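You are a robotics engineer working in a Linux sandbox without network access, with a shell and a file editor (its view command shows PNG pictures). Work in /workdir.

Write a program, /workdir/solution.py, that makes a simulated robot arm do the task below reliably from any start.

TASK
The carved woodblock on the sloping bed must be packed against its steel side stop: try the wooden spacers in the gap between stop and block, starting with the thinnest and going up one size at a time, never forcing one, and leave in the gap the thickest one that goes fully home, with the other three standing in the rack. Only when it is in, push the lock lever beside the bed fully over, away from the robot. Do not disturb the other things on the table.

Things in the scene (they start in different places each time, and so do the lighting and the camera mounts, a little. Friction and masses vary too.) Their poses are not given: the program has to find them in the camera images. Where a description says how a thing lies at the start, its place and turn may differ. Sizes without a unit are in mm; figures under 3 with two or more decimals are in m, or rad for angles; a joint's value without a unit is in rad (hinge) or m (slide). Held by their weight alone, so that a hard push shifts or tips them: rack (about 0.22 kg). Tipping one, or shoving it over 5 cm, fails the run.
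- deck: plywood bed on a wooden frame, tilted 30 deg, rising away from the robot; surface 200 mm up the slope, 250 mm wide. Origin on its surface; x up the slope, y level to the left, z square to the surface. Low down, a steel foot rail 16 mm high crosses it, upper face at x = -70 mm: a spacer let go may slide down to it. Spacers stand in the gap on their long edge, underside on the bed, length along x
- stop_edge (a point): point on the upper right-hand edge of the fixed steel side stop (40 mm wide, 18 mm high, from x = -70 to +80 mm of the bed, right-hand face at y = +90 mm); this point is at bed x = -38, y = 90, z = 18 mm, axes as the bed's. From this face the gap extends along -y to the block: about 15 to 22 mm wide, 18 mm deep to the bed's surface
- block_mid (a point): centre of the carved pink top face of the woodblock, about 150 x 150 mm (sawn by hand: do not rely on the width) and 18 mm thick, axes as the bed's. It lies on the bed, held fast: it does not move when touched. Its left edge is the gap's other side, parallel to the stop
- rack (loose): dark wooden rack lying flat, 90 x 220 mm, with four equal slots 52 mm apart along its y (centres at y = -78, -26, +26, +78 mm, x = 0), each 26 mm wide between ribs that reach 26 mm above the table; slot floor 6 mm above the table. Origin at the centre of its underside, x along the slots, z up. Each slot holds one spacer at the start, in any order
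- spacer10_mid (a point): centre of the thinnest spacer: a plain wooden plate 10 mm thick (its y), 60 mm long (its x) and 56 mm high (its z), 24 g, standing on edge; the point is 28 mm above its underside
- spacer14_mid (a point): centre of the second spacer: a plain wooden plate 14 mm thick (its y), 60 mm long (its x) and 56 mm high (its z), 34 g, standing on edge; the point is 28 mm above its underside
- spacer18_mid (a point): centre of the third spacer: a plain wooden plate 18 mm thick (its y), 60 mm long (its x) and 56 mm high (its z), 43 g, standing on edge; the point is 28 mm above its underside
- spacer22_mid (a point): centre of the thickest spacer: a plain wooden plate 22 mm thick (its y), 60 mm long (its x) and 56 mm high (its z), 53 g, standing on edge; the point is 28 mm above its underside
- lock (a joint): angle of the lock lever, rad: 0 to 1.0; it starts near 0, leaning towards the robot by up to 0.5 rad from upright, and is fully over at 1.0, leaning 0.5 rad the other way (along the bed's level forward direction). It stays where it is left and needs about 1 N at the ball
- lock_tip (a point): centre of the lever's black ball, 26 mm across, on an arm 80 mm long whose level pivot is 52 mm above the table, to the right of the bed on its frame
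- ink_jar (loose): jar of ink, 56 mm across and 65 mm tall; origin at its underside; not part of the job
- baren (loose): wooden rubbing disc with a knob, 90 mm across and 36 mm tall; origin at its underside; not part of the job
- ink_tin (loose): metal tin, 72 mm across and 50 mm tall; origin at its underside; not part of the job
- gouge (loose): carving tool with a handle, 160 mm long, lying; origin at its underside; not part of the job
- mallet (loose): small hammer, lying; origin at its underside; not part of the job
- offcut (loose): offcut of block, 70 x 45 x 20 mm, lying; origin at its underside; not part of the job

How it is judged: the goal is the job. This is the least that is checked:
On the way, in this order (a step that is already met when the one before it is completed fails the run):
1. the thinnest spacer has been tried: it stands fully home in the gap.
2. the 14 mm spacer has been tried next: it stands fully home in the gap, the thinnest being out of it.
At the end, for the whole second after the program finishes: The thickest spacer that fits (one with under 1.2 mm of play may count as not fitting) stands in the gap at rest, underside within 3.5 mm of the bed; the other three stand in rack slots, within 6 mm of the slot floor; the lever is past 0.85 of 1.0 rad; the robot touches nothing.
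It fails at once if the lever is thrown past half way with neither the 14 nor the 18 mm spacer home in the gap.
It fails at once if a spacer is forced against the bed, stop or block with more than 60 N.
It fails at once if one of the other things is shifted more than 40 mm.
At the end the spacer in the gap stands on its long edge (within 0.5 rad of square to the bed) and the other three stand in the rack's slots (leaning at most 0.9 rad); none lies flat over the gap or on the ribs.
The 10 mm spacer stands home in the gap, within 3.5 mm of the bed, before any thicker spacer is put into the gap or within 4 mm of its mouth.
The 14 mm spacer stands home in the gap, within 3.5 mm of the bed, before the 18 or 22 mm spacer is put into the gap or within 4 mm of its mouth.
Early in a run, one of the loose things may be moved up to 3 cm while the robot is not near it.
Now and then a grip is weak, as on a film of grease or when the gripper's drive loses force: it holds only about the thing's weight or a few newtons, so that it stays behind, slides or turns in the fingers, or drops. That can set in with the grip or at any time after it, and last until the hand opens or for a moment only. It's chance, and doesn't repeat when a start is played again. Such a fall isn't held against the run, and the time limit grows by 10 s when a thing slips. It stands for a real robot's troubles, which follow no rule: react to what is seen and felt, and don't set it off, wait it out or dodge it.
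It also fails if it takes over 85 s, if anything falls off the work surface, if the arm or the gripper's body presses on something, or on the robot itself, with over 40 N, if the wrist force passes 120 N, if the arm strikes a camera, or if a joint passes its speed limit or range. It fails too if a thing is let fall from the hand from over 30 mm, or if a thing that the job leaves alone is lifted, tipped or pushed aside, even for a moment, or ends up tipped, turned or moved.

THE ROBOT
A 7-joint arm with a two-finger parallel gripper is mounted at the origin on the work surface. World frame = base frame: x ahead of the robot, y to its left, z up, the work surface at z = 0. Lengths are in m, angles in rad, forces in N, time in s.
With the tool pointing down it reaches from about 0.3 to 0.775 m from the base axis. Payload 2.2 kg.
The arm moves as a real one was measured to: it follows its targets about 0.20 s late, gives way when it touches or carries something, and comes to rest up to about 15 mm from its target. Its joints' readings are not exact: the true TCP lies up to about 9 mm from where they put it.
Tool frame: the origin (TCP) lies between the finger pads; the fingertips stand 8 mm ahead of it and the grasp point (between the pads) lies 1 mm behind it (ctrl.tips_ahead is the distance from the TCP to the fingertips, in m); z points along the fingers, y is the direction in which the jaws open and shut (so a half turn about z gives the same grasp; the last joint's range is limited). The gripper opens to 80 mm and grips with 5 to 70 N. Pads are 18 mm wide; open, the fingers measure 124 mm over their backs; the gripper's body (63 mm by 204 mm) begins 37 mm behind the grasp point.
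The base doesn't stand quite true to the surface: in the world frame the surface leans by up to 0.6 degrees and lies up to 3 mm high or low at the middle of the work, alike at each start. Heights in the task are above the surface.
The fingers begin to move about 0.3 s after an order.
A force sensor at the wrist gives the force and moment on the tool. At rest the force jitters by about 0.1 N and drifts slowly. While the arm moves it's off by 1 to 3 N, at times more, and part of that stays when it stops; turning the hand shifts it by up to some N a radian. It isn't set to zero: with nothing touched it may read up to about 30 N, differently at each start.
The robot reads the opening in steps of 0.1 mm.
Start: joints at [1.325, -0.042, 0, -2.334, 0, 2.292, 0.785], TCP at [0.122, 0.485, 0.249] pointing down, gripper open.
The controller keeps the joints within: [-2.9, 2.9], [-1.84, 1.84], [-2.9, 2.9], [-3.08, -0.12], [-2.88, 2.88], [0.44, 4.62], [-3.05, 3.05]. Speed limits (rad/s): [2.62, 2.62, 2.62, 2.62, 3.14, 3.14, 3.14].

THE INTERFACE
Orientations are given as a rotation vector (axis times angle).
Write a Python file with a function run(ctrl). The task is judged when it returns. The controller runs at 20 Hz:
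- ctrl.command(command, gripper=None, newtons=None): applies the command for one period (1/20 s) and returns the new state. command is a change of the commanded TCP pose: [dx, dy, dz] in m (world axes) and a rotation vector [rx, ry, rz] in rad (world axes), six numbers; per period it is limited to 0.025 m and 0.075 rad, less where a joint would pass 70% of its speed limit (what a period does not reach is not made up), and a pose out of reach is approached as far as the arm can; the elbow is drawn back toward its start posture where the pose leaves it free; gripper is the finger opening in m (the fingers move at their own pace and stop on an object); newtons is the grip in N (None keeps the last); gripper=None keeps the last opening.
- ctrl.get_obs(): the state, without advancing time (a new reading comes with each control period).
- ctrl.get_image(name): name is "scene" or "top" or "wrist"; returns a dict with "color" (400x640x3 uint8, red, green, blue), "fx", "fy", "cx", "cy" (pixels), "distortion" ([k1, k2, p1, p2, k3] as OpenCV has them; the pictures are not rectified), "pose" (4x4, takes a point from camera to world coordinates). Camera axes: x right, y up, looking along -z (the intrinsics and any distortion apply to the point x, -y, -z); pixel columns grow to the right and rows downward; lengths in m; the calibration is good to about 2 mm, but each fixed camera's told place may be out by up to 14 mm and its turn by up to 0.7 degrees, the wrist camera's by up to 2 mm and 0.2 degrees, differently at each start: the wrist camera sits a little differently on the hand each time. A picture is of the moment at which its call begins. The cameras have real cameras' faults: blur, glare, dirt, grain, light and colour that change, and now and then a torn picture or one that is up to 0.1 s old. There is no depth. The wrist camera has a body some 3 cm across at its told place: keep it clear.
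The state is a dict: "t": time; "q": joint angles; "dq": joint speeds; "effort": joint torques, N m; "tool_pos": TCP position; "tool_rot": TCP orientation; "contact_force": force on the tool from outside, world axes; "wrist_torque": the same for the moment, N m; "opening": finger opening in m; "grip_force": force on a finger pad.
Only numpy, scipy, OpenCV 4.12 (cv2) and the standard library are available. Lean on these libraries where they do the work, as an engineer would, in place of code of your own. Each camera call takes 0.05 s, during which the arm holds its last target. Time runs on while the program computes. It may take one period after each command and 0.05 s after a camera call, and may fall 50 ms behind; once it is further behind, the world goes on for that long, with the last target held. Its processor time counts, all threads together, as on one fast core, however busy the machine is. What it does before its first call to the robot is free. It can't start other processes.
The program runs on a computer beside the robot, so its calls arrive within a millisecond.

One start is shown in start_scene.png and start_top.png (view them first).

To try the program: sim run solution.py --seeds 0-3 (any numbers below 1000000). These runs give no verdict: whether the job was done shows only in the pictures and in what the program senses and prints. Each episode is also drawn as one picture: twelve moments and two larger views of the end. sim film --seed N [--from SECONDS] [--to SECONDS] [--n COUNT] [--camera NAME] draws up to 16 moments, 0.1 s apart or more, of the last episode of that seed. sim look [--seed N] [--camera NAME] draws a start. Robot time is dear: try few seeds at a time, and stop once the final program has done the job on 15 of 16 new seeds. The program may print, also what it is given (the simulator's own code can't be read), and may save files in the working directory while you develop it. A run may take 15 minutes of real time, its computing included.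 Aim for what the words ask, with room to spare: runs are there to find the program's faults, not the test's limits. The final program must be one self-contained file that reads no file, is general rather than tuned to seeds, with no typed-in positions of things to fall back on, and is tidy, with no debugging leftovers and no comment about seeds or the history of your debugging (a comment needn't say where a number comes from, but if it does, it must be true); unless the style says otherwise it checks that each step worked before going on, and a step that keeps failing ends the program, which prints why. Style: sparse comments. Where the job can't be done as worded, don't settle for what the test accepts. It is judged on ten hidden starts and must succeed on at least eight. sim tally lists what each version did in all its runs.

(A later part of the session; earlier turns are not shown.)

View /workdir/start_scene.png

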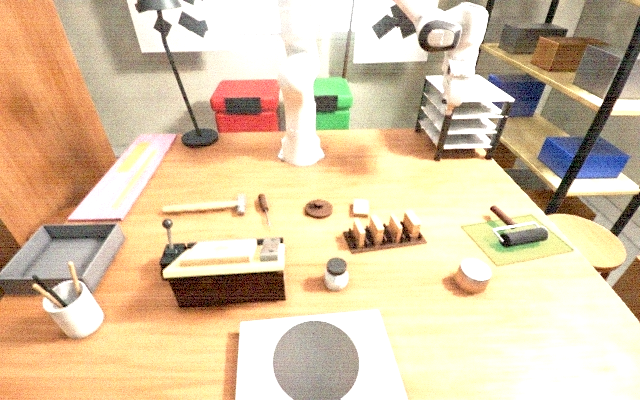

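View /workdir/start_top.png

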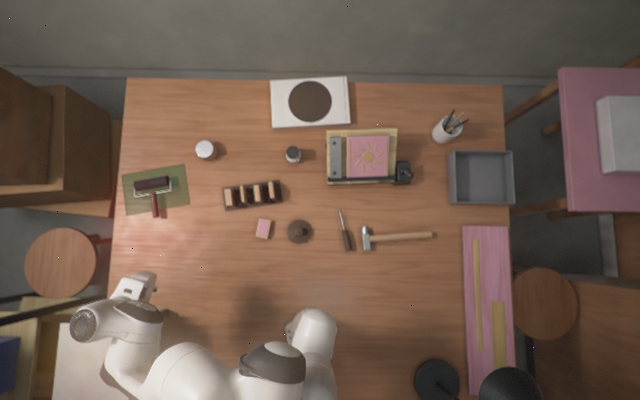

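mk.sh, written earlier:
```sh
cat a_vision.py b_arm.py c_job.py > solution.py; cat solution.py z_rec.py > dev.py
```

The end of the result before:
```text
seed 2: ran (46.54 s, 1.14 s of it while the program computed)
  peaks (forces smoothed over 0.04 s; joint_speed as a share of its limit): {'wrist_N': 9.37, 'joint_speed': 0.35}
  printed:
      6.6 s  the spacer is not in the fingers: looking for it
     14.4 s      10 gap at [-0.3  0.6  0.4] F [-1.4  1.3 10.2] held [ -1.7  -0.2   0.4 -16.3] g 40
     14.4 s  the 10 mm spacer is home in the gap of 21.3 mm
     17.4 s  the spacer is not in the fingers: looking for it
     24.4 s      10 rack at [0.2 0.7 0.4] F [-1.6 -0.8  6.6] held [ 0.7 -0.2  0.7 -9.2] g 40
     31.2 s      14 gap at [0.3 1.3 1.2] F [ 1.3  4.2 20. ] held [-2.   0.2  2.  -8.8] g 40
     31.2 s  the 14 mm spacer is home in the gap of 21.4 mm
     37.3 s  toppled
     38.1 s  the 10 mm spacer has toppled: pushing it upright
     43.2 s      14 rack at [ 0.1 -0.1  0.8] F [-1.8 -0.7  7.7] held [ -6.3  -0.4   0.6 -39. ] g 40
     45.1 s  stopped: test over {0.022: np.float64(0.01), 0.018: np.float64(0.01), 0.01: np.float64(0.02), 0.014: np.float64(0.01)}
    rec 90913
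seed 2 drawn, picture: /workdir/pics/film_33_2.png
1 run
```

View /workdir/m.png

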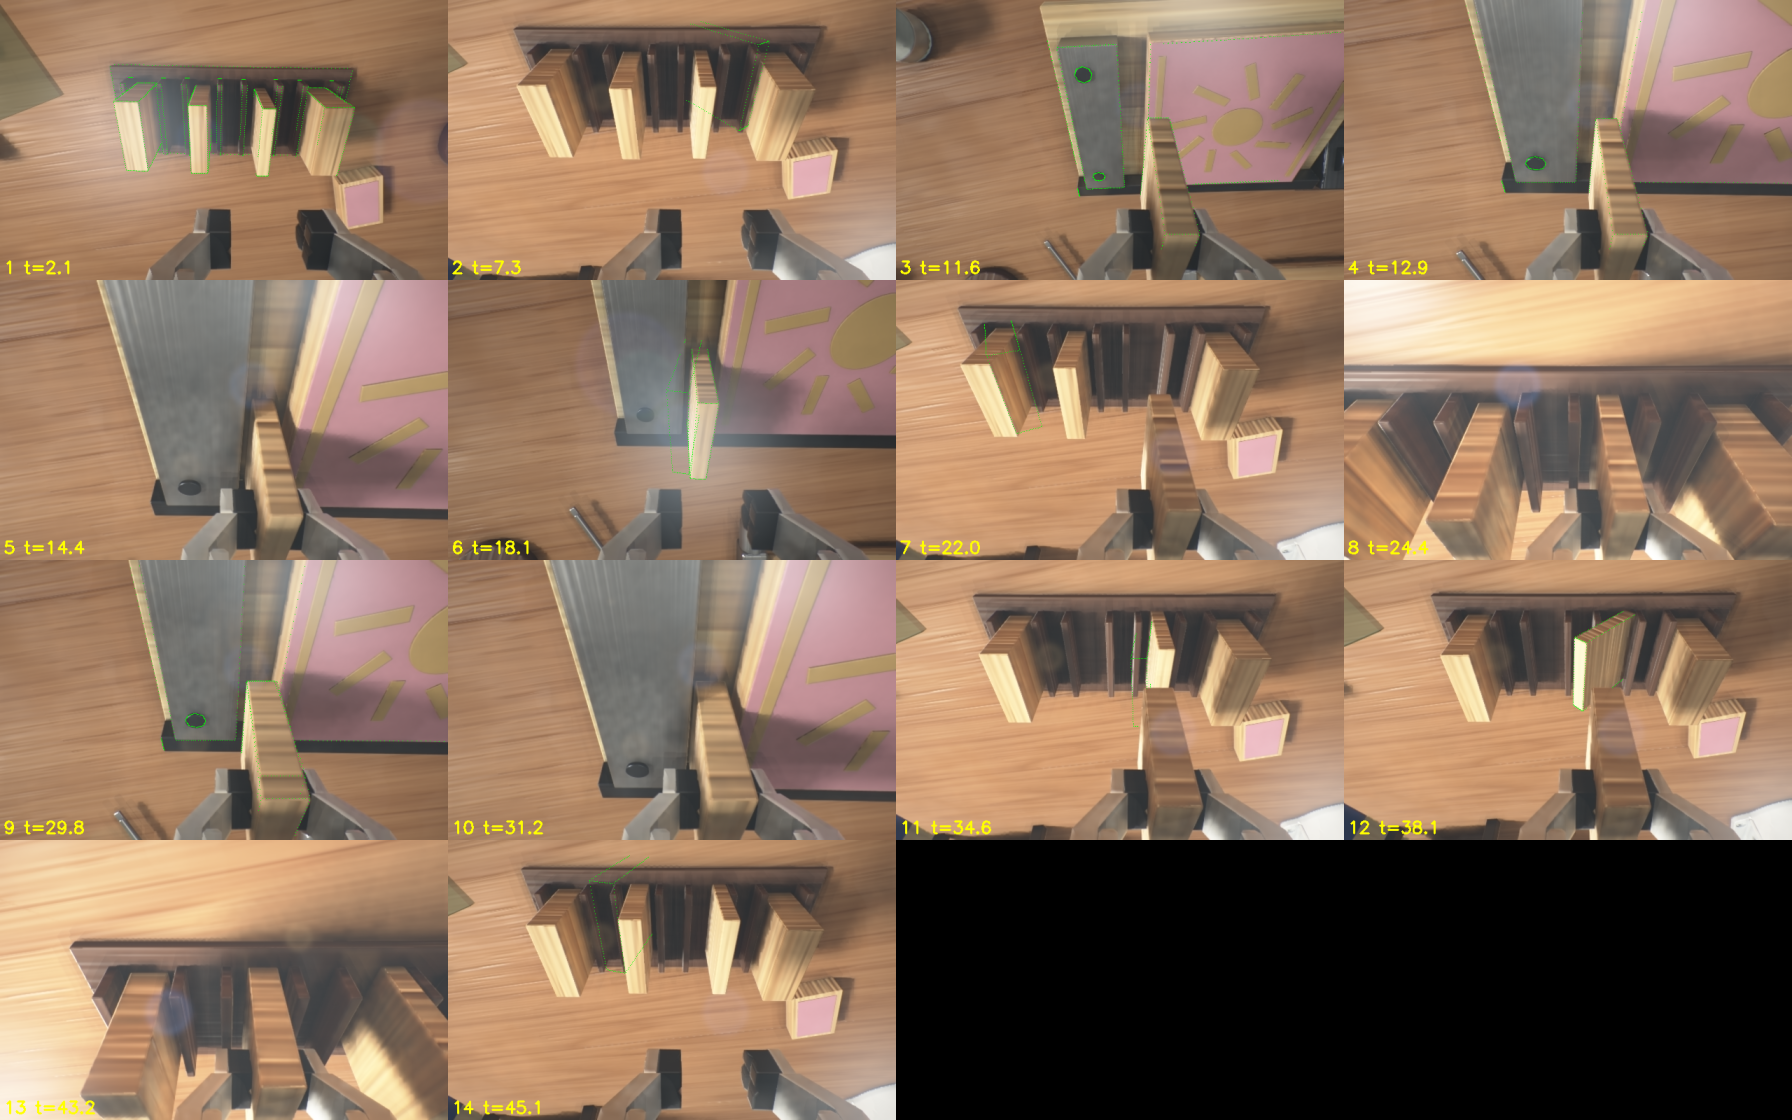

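```bash
cd /workdir && sh mk.sh && wc -l solution.py && cat a_vision.py
```

```bash
cd /workdir && cat b_arm.py; cat mk.sh; cat z_rec.py
```

```bash
cd /workdir && head -c 28000 c_job.py
```

```bash
cd /workdir && tail -c +28001 c_job.py; awk 'length>120{print FILENAME": "FNR": "length}' a_vision.py b_arm.py c_job.py; python3 -m pyflakes solution.py
```

```text
1205 solution.py
"""Pack the woodblock with the thickest spacer that goes home, then throw the lock lever.

Poses are 4x4 matrices. A spacer's frame has its origin in the middle of its underside.
"""
from functools import cache, partial
from itertools import product

import cv2
import numpy as np
from scipy.ndimage import gaussian_filter1d, maximum_filter1d
from scipy.optimize import linear_sum_assignment
from scipy.spatial.transform import Rotation

cv2.setNumThreads(1)
inv, norm = np.linalg.inv, np.linalg.norm


class Failure(Exception):
    """A step cannot be completed."""


def pose(x=0.0, y=0.0, z=0.0, rx=0.0, ry=0.0, rz=0.0):
    matrix = np.eye(4)
    matrix[:3, :3] = cv2.Rodrigues(np.array([rx, ry, rz], float))[0]
    matrix[:3, 3] = x, y, z
    return matrix


def apply(matrix, points):
    return np.asarray(points) @ matrix[:3, :3].T + matrix[:3, 3]


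def difference(a, b):
    """Shift and rotation vector that take pose b to pose a."""
    return np.r_[a[:3, 3] - b[:3, 3], Rotation.from_matrix(a[:3, :3] @ b[:3, :3].T).as_rotvec()]


def heading(matrix):
    return np.arctan2(-matrix[0, 1], matrix[1, 1])


def levelled(matrix):
    return pose(*matrix[:3, 3], rz=heading(matrix))


def span(reach, step):
    count = round(reach / step)
    return np.arange(-count, count + 1) * step


SIZES = (0.010, 0.014, 0.018, 0.022)
LENGTH, HEIGHT = 0.060, 0.056
SLOTS = (-0.078, -0.026, 0.026, 0.078)
RIBS = [slot + y for slot in SLOTS for y in (-0.015, 0.015)]
SLOT_FLOOR, RIB_TOP = 0.006, 0.026
SLOT_WIDTH, SLOT_DEPTH = 0.026, RIB_TOP - SLOT_FLOOR
SLOPE = np.radians(30)
STOP_FACE, RAIL_FACE, GAP_DEPTH = 0.090, -0.070, 0.018
PINK_INSET = 0.0014
BALL_RADIUS, LEVER_ARM, PIVOT_HEIGHT, LEVER_LEAN = 0.013, 0.080, 0.052, 0.5

# ---------------------------------------------------------------- edge models

# Colour step (R, G, B) expected on crossing an edge inwards; ANY accepts every step.
ANY = (0.0, 0.0, 0.0)
WOOD = (0.7, 0.8, -0.1)
LIGHT = (0.9, 0.9, 0.9)
DARK = (-0.9, -0.6, -0.1)
PINK = (0.7, -1.9, 1.3)
STEEL = (-1.1, 0.0, 1.7)
OFF_WOOD = (-0.3, -1.3, 1.5)

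BOX_MIDDLES = np.array([m for m in product((-1, 0, 1), repeat=3) if m.count(0) == 1])
BOX_RUNS = 1 - abs(BOX_MIDDLES)


def edge(start, end, inside, hue):
    return np.array([[start, end, inside, hue]], float)


def placed(matrix, edges):
    return np.concatenate([apply(matrix, edges[:, :3]), edges[:, 3:]], axis=1)


def ring_edges(radius, axes, sides):
    angles = np.linspace(0, 2 * np.pi, sides + 1)
    ring = radius * np.c_[np.cos(angles), np.sin(angles)] @ axes
    return np.vstack([edge(a, b, (0, 0, 0), DARK) for a, b in zip(ring, ring[1:])])


def spacer_box(matrix, size):
    return matrix @ pose(z=HEIGHT / 2), np.array([LENGTH, size, HEIGHT]) / 2


def spacer_edges(matrix, size, eye, hue):
    """Edges of a spacer that face the eye, in the spacer's frame."""
    centre, half = spacer_box(matrix, size)
    faces = np.sum(BOX_MIDDLES * apply(inv(centre), eye) > half, axis=1)
    corners = np.stack([BOX_MIDDLES - BOX_RUNS, BOX_MIDDLES + BOX_RUNS, 0 * BOX_RUNS], axis=1)
    hues = np.where(faces[:, None, None] == 1, hue, ANY)
    return np.hstack([corners * half + (0, 0, HEIGHT / 2), hues])[faces > 0]


@cache
def rack_edges():
    z, middle = SLOT_FLOOR, (0, 0, SLOT_FLOOR)
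    edges = [edge((0.045, -0.11, 0), (0.045, 0.11, 0), middle, DARK),
             edge((-0.045, -0.11, z), (-0.045, 0.11, z), middle, DARK)]
    edges += [edge((-0.045, y, z), (0.045, y, z), middle, DARK) for y in (-0.11, 0.11)]
    for rib in RIBS:
        edges += [edge((-0.035, y, RIB_TOP), (0.035, y, RIB_TOP), (0, rib, RIB_TOP), LIGHT)
                  for y in (rib - 0.002, rib + 0.002)]
        edges += [edge((x, rib - 0.002, height), (x, rib + 0.002, height), middle, ANY)
                  for x, height in ((-0.035, RIB_TOP), (0.035, z))]
    return np.vstack(edges)


def rack_boxes(rack, contents):
    ribs = [(rack @ pose(y=y, z=RIB_TOP / 2), np.array([0.035, 0.002, RIB_TOP / 2])) for y in RIBS]
    return ribs + [spacer_box(rack @ m, size) for size, m in contents]


def bed_edges(gap):
    low, high, z = RAIL_FACE, 0.080, GAP_DEPTH
    right, left, stop = STOP_FACE, STOP_FACE + 0.040, (0, 0.11, z)
    side, block = STOP_FACE - gap - PINK_INSET, (0, 0, z)
    return np.vstack([
        edge((low, right, z), (high, right, z), stop, STEEL),
        edge((low, side, z), (high, side, z), block, PINK),
        edge((low, left, z), (high, left, z), stop, OFF_WOOD),
        edge((low + 0.02, 0.14, 0), (high, 0.14, 0), (0, 0.11, 0), ANY),
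        edge((low - 0.014, 0.14, 0.016), (low, 0.14, 0.016), stop, DARK),
        *(placed(pose(x, 0.115, z + 0.001), ring_edges(0.0062, np.eye(3)[:2], 8)) for x in (-0.05, 0.06)),
        edge((high, right, z), (high, left, z), stop, ANY),
        edge((low, right, z), (low, left, z), stop, ANY),
        edge((low, -0.07, z), (low, 0.06, z), block, PINK),
        edge((high - PINK_INSET, -0.07, z), (high - PINK_INSET, 0.06, z), block, PINK)])


def gap_boxes(bed, gap):
    half = np.array([0.075, 0.02, GAP_DEPTH / 2])
    return [(bed @ pose(0.005, y, half[2]), half) for y in (STOP_FACE + 0.02, STOP_FACE - gap - 0.02)]


def ball_edges(centre, eye):
    """Outline of the lever's ball, about its centre."""
    return ring_edges(BALL_RADIUS, np.linalg.svd([centre - eye])[2][1:], 24)


def finger_boxes(tool, opening):
    parts = ((0.008, -0.006, (0.011, 0.008, 0.016)), (0.014, -0.035, (0.013, 0.014, 0.025)))
    return [(tool @ pose(y=side * (opening / 2 + y), z=z), np.array(half))
            for side in (-1, 1) for y, z, half in parts]


# ---------------------------------------------------------------- pictures

class View:
    """One picture, and the means to fit edge models to it."""

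    def __init__(self, image):
        self.image = image
        self.eye = image["pose"][:3, 3]
        self.from_world = inv(image["pose"])
        self.colour = image["color"].astype(np.float32)
        light = cv2.GaussianBlur(self.colour[::8, ::8].mean(2), (0, 0), 8) + 10
        self.colour *= cv2.resize(120 / light, self.colour.shape[1::-1])[..., None]
        self.gradients = None

    def project(self, points):
        image = self.image
        local = apply(self.from_world, points)
        depth = np.maximum(-local[..., 2], 1e-3)
        x, y = local[..., 0] / depth, -local[..., 1] / depth
        r2 = np.minimum(x * x + y * y, 2.0)
        scale = 1 + r2 * (image["distortion"][0] + r2 * image["distortion"][1])
        return np.stack([image["fx"] * x * scale + image["cx"], image["fy"] * y * scale + image["cy"]], -1)

    def read(self, pixels, source=None):
        return cv2.remap(self.colour if source is None else source, pixels.astype(np.float32), None,
                         cv2.INTER_LINEAR, borderMode=cv2.BORDER_REPLICATE)

    def plan(self, xs, ys, z):
        """The picture redrawn on a level plane: rows along x, columns along y."""
        x, y = np.meshgrid(xs, ys, indexing="ij")
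        pixels = self.project(np.stack([x, y, np.full_like(x, z)], -1))
        return self.read(pixels, self.image["color"]).astype(np.float32)

    def grain(self, spacer, size):
        """The wood grain up a spacer's end face and over its top edge, as a unit vector."""
        points = np.array([[(LENGTH / 2, y, z) for y in np.linspace(-0.35, 0.35, 9) * size]
                           for z in np.linspace(0.016, HEIGHT + 0.002, 120)])
        profile = np.log(self.read(self.project(apply(spacer, points))).mean(axis=(1, 2)) + 5)
        slopes = gaussian_filter1d(profile, 2, order=1)
        slopes = np.tanh(slopes / (2 * np.median(abs(slopes)) + 1e-9))
        return slopes / (norm(slopes) + 1e-9)

    def visible(self, points, boxes, margin=5):
        pixels = self.project(points)
        seen = np.all((pixels > margin) & (pixels < np.array(self.colour.shape[1::-1]) - margin), axis=1)
        if boxes:
            centres, halves = (np.array(column) for column in zip(*boxes))
            eyes = (self.eye - centres[:, None, :3, 3]) @ centres[:, :3, :3]
            rays = (points - self.eye) @ centres[:, :3, :3] + 1e-12
            a, b = ((side * (halves[:, None] - 2e-4) - eyes) / rays for side in (-1, 1))
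            enter, leave = np.minimum(a, b).max(2), np.maximum(a, b).min(2)
            seen &= np.all((enter > leave) | (enter > 1) | (leave < 0), axis=0)
        return seen

    def sample(self, edges, boxes, spacing):
        """Visible points on the edges: edge index, share of its length, position, inward image normal."""
        counts = np.ceil(np.sqrt(LENGTH * norm(edges[:, 1] - edges[:, 0], axis=1)) / spacing).astype(int)
        index = np.repeat(np.arange(len(edges)), counts)
        share = np.concatenate([(np.arange(n) + 0.5) / n for n in counts])[:, None]
        start, end, inside = (edges[index, k] for k in range(3))
        points = start + share * (end - start)
        pixels = self.project(points)
        normals = (self.project(points + 0.01 * (end - start)) - pixels)[:, ::-1] * (1, -1)
        normals /= norm(normals, axis=1, keepdims=True) + 1e-12
        inward = self.project(points + 0.01 * (inside - points)) - pixels
        normals[np.sum(normals * inward, axis=1) < 0] *= -1
        seen = self.visible(points, boxes)
        return index[seen], share[seen], points[seen], normals[seen]

    @staticmethod
    def strength(steps, hues, typical):
        """How well colour steps (point, candidate, RGB) match each point's hue, from 0 to 1."""
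        signed = np.maximum(np.einsum("pcr,pr->pc", steps, hues.astype(np.float32)), 0)
        unsigned = 0.7 * np.sqrt(np.einsum("pcr,pcr->pc", steps, steps))
        size = np.where(hues.any(axis=1)[:, None], signed, unsigned)
        return size / (size + typical)

    def search(self, candidates, shifts, boxes=(), spacing=0.008):
        """Best of the (pose, edges, own boxes) candidates over all world shifts: pose and score."""
        if self.gradients is None:
            smooth = cv2.GaussianBlur(self.colour, (0, 0), 2.2)
            self.gradients = [cv2.Sobel(smooth, -1, *order, scale=1 / 8) for order in ((1, 0), (0, 1))]
        best, best_score = candidates[0][0], 0.0
        for matrix, edges, own in candidates:
            edges = placed(matrix, edges)
            index, _, points, normals = self.sample(edges, [*boxes, *own], spacing)
            if len(index) < 8:
                continue
            pixels = self.project(points[:, None] + shifts)
            normals = normals.astype(np.float32)
            steps = sum(self.read(pixels, self.gradients[k]) * normals[:, k, None, None] for k in (0, 1))
            scores = self.strength(steps, edges[index, 3], 6).sum(0) / (len(index) + 4)
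            if scores.max() > best_score:
                best, best_score = pose(*shifts[scores.argmax()]) @ matrix, scores.max()
        return best, best_score

    def fit(self, model, spread, boxes=(), reach=10, spacing=0.004):
        """Parameters (about zero, with this spread) that lay model(parameters) on the picture's edges.

        Also returns the mean strength of the edges found under the model.
        """
        spread = np.asarray(spread, float)
        count = len(spread)
        x, random = np.zeros(count), np.random.default_rng(0)
        for first, width in ((True, reach), (False, 5)):
            edges = model(x * spread)
            index, share, points, normals = self.sample(edges, boxes, spacing)
            if len(index) < 8:
                return x * spread, 0.0
            pixels, rows = self.project(points), np.arange(len(index))
            nudged = np.array([model((x + 0.01 * unit) * spread)[index] for unit in np.eye(count)])
            moved = self.project(nudged[:, :, 0] * (1 - share) + nudged[:, :, 1] * share) - pixels
            jacobian = np.sum(moved * normals, axis=2).T / 0.01
            offsets = np.arange(-width, width + 1)
            across = pixels[:, None] + offsets[:, None] * normals[:, None]
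            along = (normals[:, ::-1] * (1, -1))[:, None]
            profiles = sum(self.read(across + k * along) for k in (-3, -1.5, 0, 1.5, 3)) / 5
            steps = gaussian_filter1d(profiles, 0.8, axis=1, order=1, mode="nearest")
            response = self.strength(steps, edges[index, 3], 12)
            change = np.zeros(count)
            if first:
                for scale, blur in ((1.0, 5), (0.5, 3), (0.25, 3), (0.12, 1), (0.06, 1)):
                    table = gaussian_filter1d(maximum_filter1d(response, blur, axis=1), blur / 3, axis=1)
                    trials = change + scale * np.vstack([np.zeros(count), random.normal(size=(200, count))])
                    columns = np.clip(np.rint(trials @ jacobian.T) + width, 0, 2 * width).astype(int)
                    scores = table[rows, columns].mean(1) - 0.002 * np.sum(trials ** 2, axis=1)
                    change = trials[scores.argmax()]
            for window in (2.0, 2.0, 1.5, 1.5, 1.5, 1.5):
                near = np.exp(-0.5 * ((offsets - (jacobian @ change)[:, None]) / window) ** 2)
                pull = near * response ** 4 + 1e-12
                found = pull @ offsets / pull.sum(1)
                quality = (near * response).max(1)
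                weighted = jacobian.T * quality ** 2
                change = np.linalg.solve(weighted @ jacobian + np.eye(count), weighted @ found - x)
            x = x + change
        return x * spread, float(quality.mean())

    def fit_pose(self, matrix, edges, spread, boxes=(), **options):
        x, quality = self.fit(lambda p: placed(matrix @ pose(*p), edges), spread, boxes, **options)
        return matrix @ pose(*x), quality

    def fit_spacer(self, matrix, size, spread, boxes=(), hue=WOOD, **options):
        edges = spacer_edges(matrix, size, self.eye, hue)
        return self.fit_pose(matrix, edges, spread, boxes, **options)


def grid(matrix, xs=(0,), ys=(0,), zs=(0,)):
    """World shifts on a grid laid out in a frame's axes."""
    return np.array(list(product(xs, ys, zs))) @ matrix[:3, :3].T


# ---------------------------------------------------------------- finding things

CELL = 0.004
PLAN_X, PLAN_Y = np.arange(0.25, 0.85, CELL), np.arange(-0.52, 0.56, CELL)


def rough_bed(view):
    """The bed's pose to a few cm, from the pink block in an overhead picture."""
    height = 0.105
    plan = np.log(cv2.GaussianBlur(view.plan(PLAN_X, PLAN_Y, height), (0, 0), 1.2) + 4)
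    red, green, blue = np.moveaxis(plan - np.median(plan, axis=(0, 1)), 2, 0)
    found = []
    for level in (0.06, 0.10, 0.16):
        mask = ((red + blue - 2 * green > level) & (blue - green > 0.12) & (red > -0.25)).astype(np.uint8)
        mask = cv2.morphologyEx(mask, cv2.MORPH_OPEN, np.ones((3, 3)))
        mask = cv2.morphologyEx(mask, cv2.MORPH_CLOSE, np.ones((3, 3)))
        for outline in cv2.findContours(mask, cv2.RETR_EXTERNAL, cv2.CHAIN_APPROX_SIMPLE)[0]:
            (u, v), (a, b), angle = cv2.minAreaRect(outline)
            misfit = np.abs(np.array([a, b, cv2.contourArea(outline) ** 0.5]) * CELL - 0.145).sum()
            found.append((misfit, PLAN_X[0] + v * CELL, PLAN_Y[0] + u * CELL, 45 - (angle + 45) % 90))
    if not found or min(found)[0] > 0.09:
        return None
    _, x, y, angle = min(found)
    return pose(x, y, height, rz=np.radians(angle)) @ pose(ry=-SLOPE) @ pose(-0.005, 0.004, -GAP_DEPTH)


def rough_rack(view):
    """The rack's pose to a few cm, from its dark and light stripes in an overhead picture."""
    grey = np.log(view.plan(PLAN_X, PLAN_Y, SLOT_FLOOR)[..., :2].mean(-1) + 15)
    rows, columns = span(0.072, CELL), span(0.132, CELL)
    a, b = np.meshgrid(rows, columns, indexing="ij")

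    def match(yaw, parallax):
        x, y = a * np.cos(yaw) + b * np.sin(yaw), b * np.cos(yaw) - a * np.sin(yaw)
        pattern = -((abs(x) < 0.045) & (abs(y) < 0.11)).astype(np.float32)
        for dx, dy in (0.6 * parallax, parallax):
            pattern[(abs(x - dx) < 0.03) & (np.abs(y[..., None] - dy - SLOTS).min(-1) < 0.008)] = 0.3
        scores = cv2.matchTemplate(grey, cv2.GaussianBlur(pattern, (0, 0), 1), cv2.TM_CCOEFF_NORMED)
        _, score, _, (u, v) = cv2.minMaxLoc(scores)
        return score, yaw, PLAN_X[v] - rows[0], PLAN_Y[u] - columns[0]

    _, first_yaw, *place = max(match(yaw, np.zeros(2)) for yaw in span(0.6, 0.1))
    lean = (place - view.eye[:2]) * HEIGHT / view.eye[2]
    score, yaw, *place = max(match(first_yaw + turn, lean) for turn in span(0.12, 0.03))
    return pose(*place, rz=yaw) if score > 0.4 else None


def locate_bed(view, bed, gap, boxes, wide):
    """Refined bed pose, gap width and quality of the fit."""
    if wide:
        turned = [pose(*bed[:3, 3], rz=heading(bed) + yaw) @ pose(ry=-SLOPE) @ pose(z=z)
                  for yaw in span(0.2, 0.04) for z in span(0.012, 0.012)]
        bed, _ = view.search([(m, bed_edges(gap), []) for m in turned],
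                             grid(bed, span(0.04, 0.004), span(0.042, 0.003)), spacing=0.02)
    near = [0.002, 0.002, 0.002, 0.002, 0.002, 0.008, 0.0004]
    far = [0.003, 0.003, 0.006, 0.008, 0.008, 0.02, 0.003]
    for spread in (far, far) if wide else (near,):
        about = pose(-0.02, STOP_FACE, GAP_DEPTH)
        start, back = bed @ about, inv(about)
        x, quality = view.fit(lambda p: placed(start @ pose(*p[:6]) @ back, bed_edges(gap + p[6])),
                              spread, boxes, reach=18)
        bed, gap = start @ pose(*x[:6]) @ back, gap + x[6]
    return bed, gap, quality


def sweep_rack(view, rack, contents, boxes):
    """The rack's pose to a few mm, by matching dark wood, light spacers and the table around them."""
    x, y = (a.ravel() for a in np.meshgrid(span(0.05, 0.0125), span(0.138, 0.006)))
    points = np.c_[x, y, np.full_like(x, SLOT_FLOOR)]
    shades = np.where((abs(x) < 0.045) & (abs(y) < 0.11), -1.0, 0.2)
    for size, matrix in contents:
        top = apply(matrix, grid(np.eye(4), span(0.024, 0.008), span(size / 3, size / 3), [HEIGHT]))
        points, shades = np.vstack([points, top]), np.r_[shades, np.full(len(top), 0.7)]
    seen = view.visible(apply(rack, points), [spacer_box(rack @ m, size) for size, m in contents], margin=-80)
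    points, shades = points[seen], shades[seen, None]
    light = np.log(cv2.blur(np.maximum(view.colour[..., 0] - 0.5 * view.colour[..., 2], 0), (5, 5)) + 15)
    clear = np.pad(np.ones((light.shape[0] - 2, light.shape[1] - 2), np.float32), 1)
    for centre, half in boxes:
        corners = view.project(apply(centre, half * np.array(list(product((-1, 1), repeat=3)))))
        cv2.fillConvexPoly(clear, cv2.convexHull(corners.astype(np.int32)), 0)
    layers, shifts, found = np.dstack([light, clear]), grid(rack, span(0.036, 0.004), span(0.042, 0.003)), []
    for yaw in span(0.25, 0.05):
        turned = rack @ pose(rz=yaw)
        values, weights = np.moveaxis(view.read(view.project(apply(turned, points)[:, None] + shifts), layers), 2, 0)
        weights = weights / (weights.sum(0) + 1e-6)
        a, b = values - (weights * values).sum(0), shades - (weights * shades).sum(0)
        match = (weights * a * b).sum(0) / np.sqrt((weights * a * a).sum(0) * (weights * b * b).sum(0) + 1e-9)
        found.append((match.max(), pose(*shifts[match.argmax()]) @ turned))
    return max(found, key=lambda item: item[0])[1]


def locate_rack(view, rack, contents, boxes, level_known=True):
    """Refined pose of the rack with its contents, a list of (size, pose in the rack); and the quality."""
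    plates = [placed(m, spacer_edges(rack @ m, size, view.eye, WOOD)) for size, m in contents]
    edges, turned = np.vstack([rack_edges(), *plates]), [rack @ pose(rz=yaw) for yaw in span(0.08, 0.02)]
    rack, _ = view.search([(m, edges, rack_boxes(m, contents)) for m in turned],
                          grid(rack, span(0.01, 0.002), span(0.0075, 0.0015)), boxes, 0.012)

    def model(p):
        shifted = (placed(pose(*shift), plate) for shift, plate in zip(p[6:].reshape(-1, 2), plates))
        return placed(rack @ pose(*p[:6]), np.vstack([rack_edges(), *shifted]))

    level = [0.0001, 0.0003, 0.0003] if level_known else [0.003, 0.004, 0.004]
    x, quality = view.fit(model, [0.002, 0.0015, *level, 0.012] + [0.002, 0.0008] * len(plates),
                          boxes + rack_boxes(rack, contents), reach=14, spacing=0.006)
    return rack @ pose(*x[:6]), quality


def locate_contents(view, rack, contents, boxes, reach):
    """Updated (size, pose in the rack) pairs, and the sizes that were clearly seen."""
    contents, seen = list(contents), set()
    for k, (size, old) in enumerate(contents):
        seat = rack @ pose(old[0, 3], nearest_slot(old), SLOT_FLOOR)
        if view.visible(apply(seat, [(0, 0, HEIGHT)]), []).all():
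            others = rack_boxes(rack, contents[:k] + contents[k + 1:])
            spacer, quality = locate_slotted(view, seat, size, SLOT_WIDTH, SLOT_DEPTH, boxes + others, reach)
            if quality > 0.33:
                contents[k] = size, inv(rack) @ spacer
                seen.add(size)
    return contents, seen


def track_rack(view, rack, contents, boxes):
    """Find a rack that may have been moved, with spacers that may have toppled.

    Returns its pose, its contents, the sizes that were clearly seen and the quality.
    """
    kept, quality = locate_rack(view, rack, contents, boxes)
    in_place = (kept, *locate_contents(view, kept, contents, boxes, 0.008), quality)
    if norm((kept - rack)[:3, 3]) < 0.005 and len(in_place[2]) == len(contents) and quality > 0.38:
        return in_place
    rough = sweep_rack(view, rack, contents, boxes)
    turned = [rough @ pose(rz=yaw) for yaw in span(0.1, 0.025)]
    found, _ = view.search([(m, rack_edges(), rack_boxes(m, contents)) for m in turned],
                           grid(rough, span(0.014, 0.002), span(0.012, 0.0015)), boxes)
    now, seen = locate_contents(view, found, contents, boxes, 0.024)
    refined, quality = locate_rack(view, found, now, boxes)
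    moved = refined, [(size, inv(refined) @ found @ m if size in seen else m) for size, m in now], seen, quality
    return max(in_place, moved, key=lambda result: result[3] + 0.05 * len(result[2]))


def locate_held(view, spacer, size, boxes, slipped=False):
    """Pose of the spacer in the fingers, in whose plane it can slide and turn; and the quality."""
    turns, xs, zs = (span(0.8, 0.08), span(0.03, 0.002), span(0.03, 0.002)) if slipped else (
        span(0.08, 0.04), span(0.009, 0.001), span(0.0045, 0.0015))
    turned = [spacer @ pose(z=HEIGHT / 2, ry=turn) @ pose(z=-HEIGHT / 2) for turn in turns]
    rough, _ = view.search([(m, spacer_edges(m, size, view.eye, ANY), []) for m in turned],
                           grid(spacer, xs, span(0.0015, 0.0015), zs), boxes, 0.012 if slipped else 0.007)
    fits = [view.fit_spacer(m, size, [0.0015, 0.001, 0.0015, 0.003, 0.025, 0.003], boxes, ANY, reach=14, spacing=0.003)
            for m in (spacer, rough)]
    return fits[int(fits[1][1] > fits[0][1] + 0.015)]


def identify_spacers(view, rack, boxes):
    """Rack pose, each size's pose in the rack, and the poorest fit."""
    homes = [pose(y=y, z=SLOT_FLOOR) for y in SLOTS]
    contents = [(np.mean(SIZES), m) for m in homes]
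    rack, _ = locate_rack(view, sweep_rack(view, rack, contents, boxes), contents, boxes, level_known=False)
    for _ in range(2):
        fits = [[view.fit_spacer(rack @ m, size, [0.003, 0.002, 0.001, 0, 0, 0.01],
                                 boxes + rack_boxes(rack, contents[:k] + contents[k + 1:]), spacing=0.005)
                 for size in SIZES] for k, m in enumerate(homes)]
        _, order = linear_sum_assignment([[-quality for _, quality in row] for row in fits])
        contents = [(SIZES[k], m) for k, m in zip(order, homes)]
        rack, _ = locate_rack(view, levelled(rack), contents, boxes, level_known=False)
    chosen = [(SIZES[k], *row[k]) for row, k in zip(fits, order)]
    return rack, {size: standing(inv(rack) @ m) for size, m, _ in chosen}, min(fit for _, _, fit in chosen)


def locate_slotted(view, seat, size, width, depth, boxes, reach=0.024):
    """Pose of a spacer that stands or leans in a channel, within reach of its seat there; and the quality."""
    def upper_edges(matrix):
        edges = spacer_edges(matrix, size, view.eye, ANY)
        return edges[edges[:, 1, 2] > HEIGHT / 2]

    def best_of(poses, ys):
        rough, _ = view.search([(m, upper_edges(m), []) for m in poses], grid(seat, span(reach, 0.002), ys), boxes)
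        return view.fit_pose(rough, upper_edges(rough), [0.0015, 0.001, 0.001, 0.02, 0.015, 0.01 + 2 * play], boxes)

    play, leaning = max(width - size, 0.001), []
    for lean, side in product(np.arange(0.2, 0.9, 0.07), (-1, 1)):
        foot = width / 2 - depth * np.tan(lean)
        if foot - size * np.cos(lean) > -width / 2 - 0.002:
            leaning.append(seat @ pose(y=side * foot, rx=-side * lean) @ pose(y=-side * size / 2))
    upright = best_of([seat], span(play / 2, 0.001))
    tilted = best_of(leaning, span(0.001, 0.001)) if leaning else upright
    return tilted if tilted[1] > upright[1] + 0.05 else upright


def nearest_slot(in_rack):
    return min(SLOTS, key=lambda y: abs(y - in_rack[1, 3]))


def lean_of(in_rack):
    """A spacer's lean in rad, positive towards the rack's +y."""
    return np.arcsin(in_rack[1, 2])


def standing(in_rack):
    return pose(*in_rack[:2, 3], SLOT_FLOOR, rz=heading(in_rack))


def locate_ball(view, frame, reach_x, reach_y, boxes):
    """Centre of the lever's ball near the origin of a level frame, and the quality."""
    centre = frame[:3, 3]
    found, _ = view.search([(pose(*centre), ball_edges(centre, view.eye), [])],
                           grid(frame, span(reach_x, 0.002), span(reach_y, 0.002), span(0.008, 0.008)))
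    found, quality = view.fit_pose(found, ball_edges(found[:3, 3], view.eye), [0.002, 0.002, 0.003], boxes)
    return found[:3, 3], quality
```

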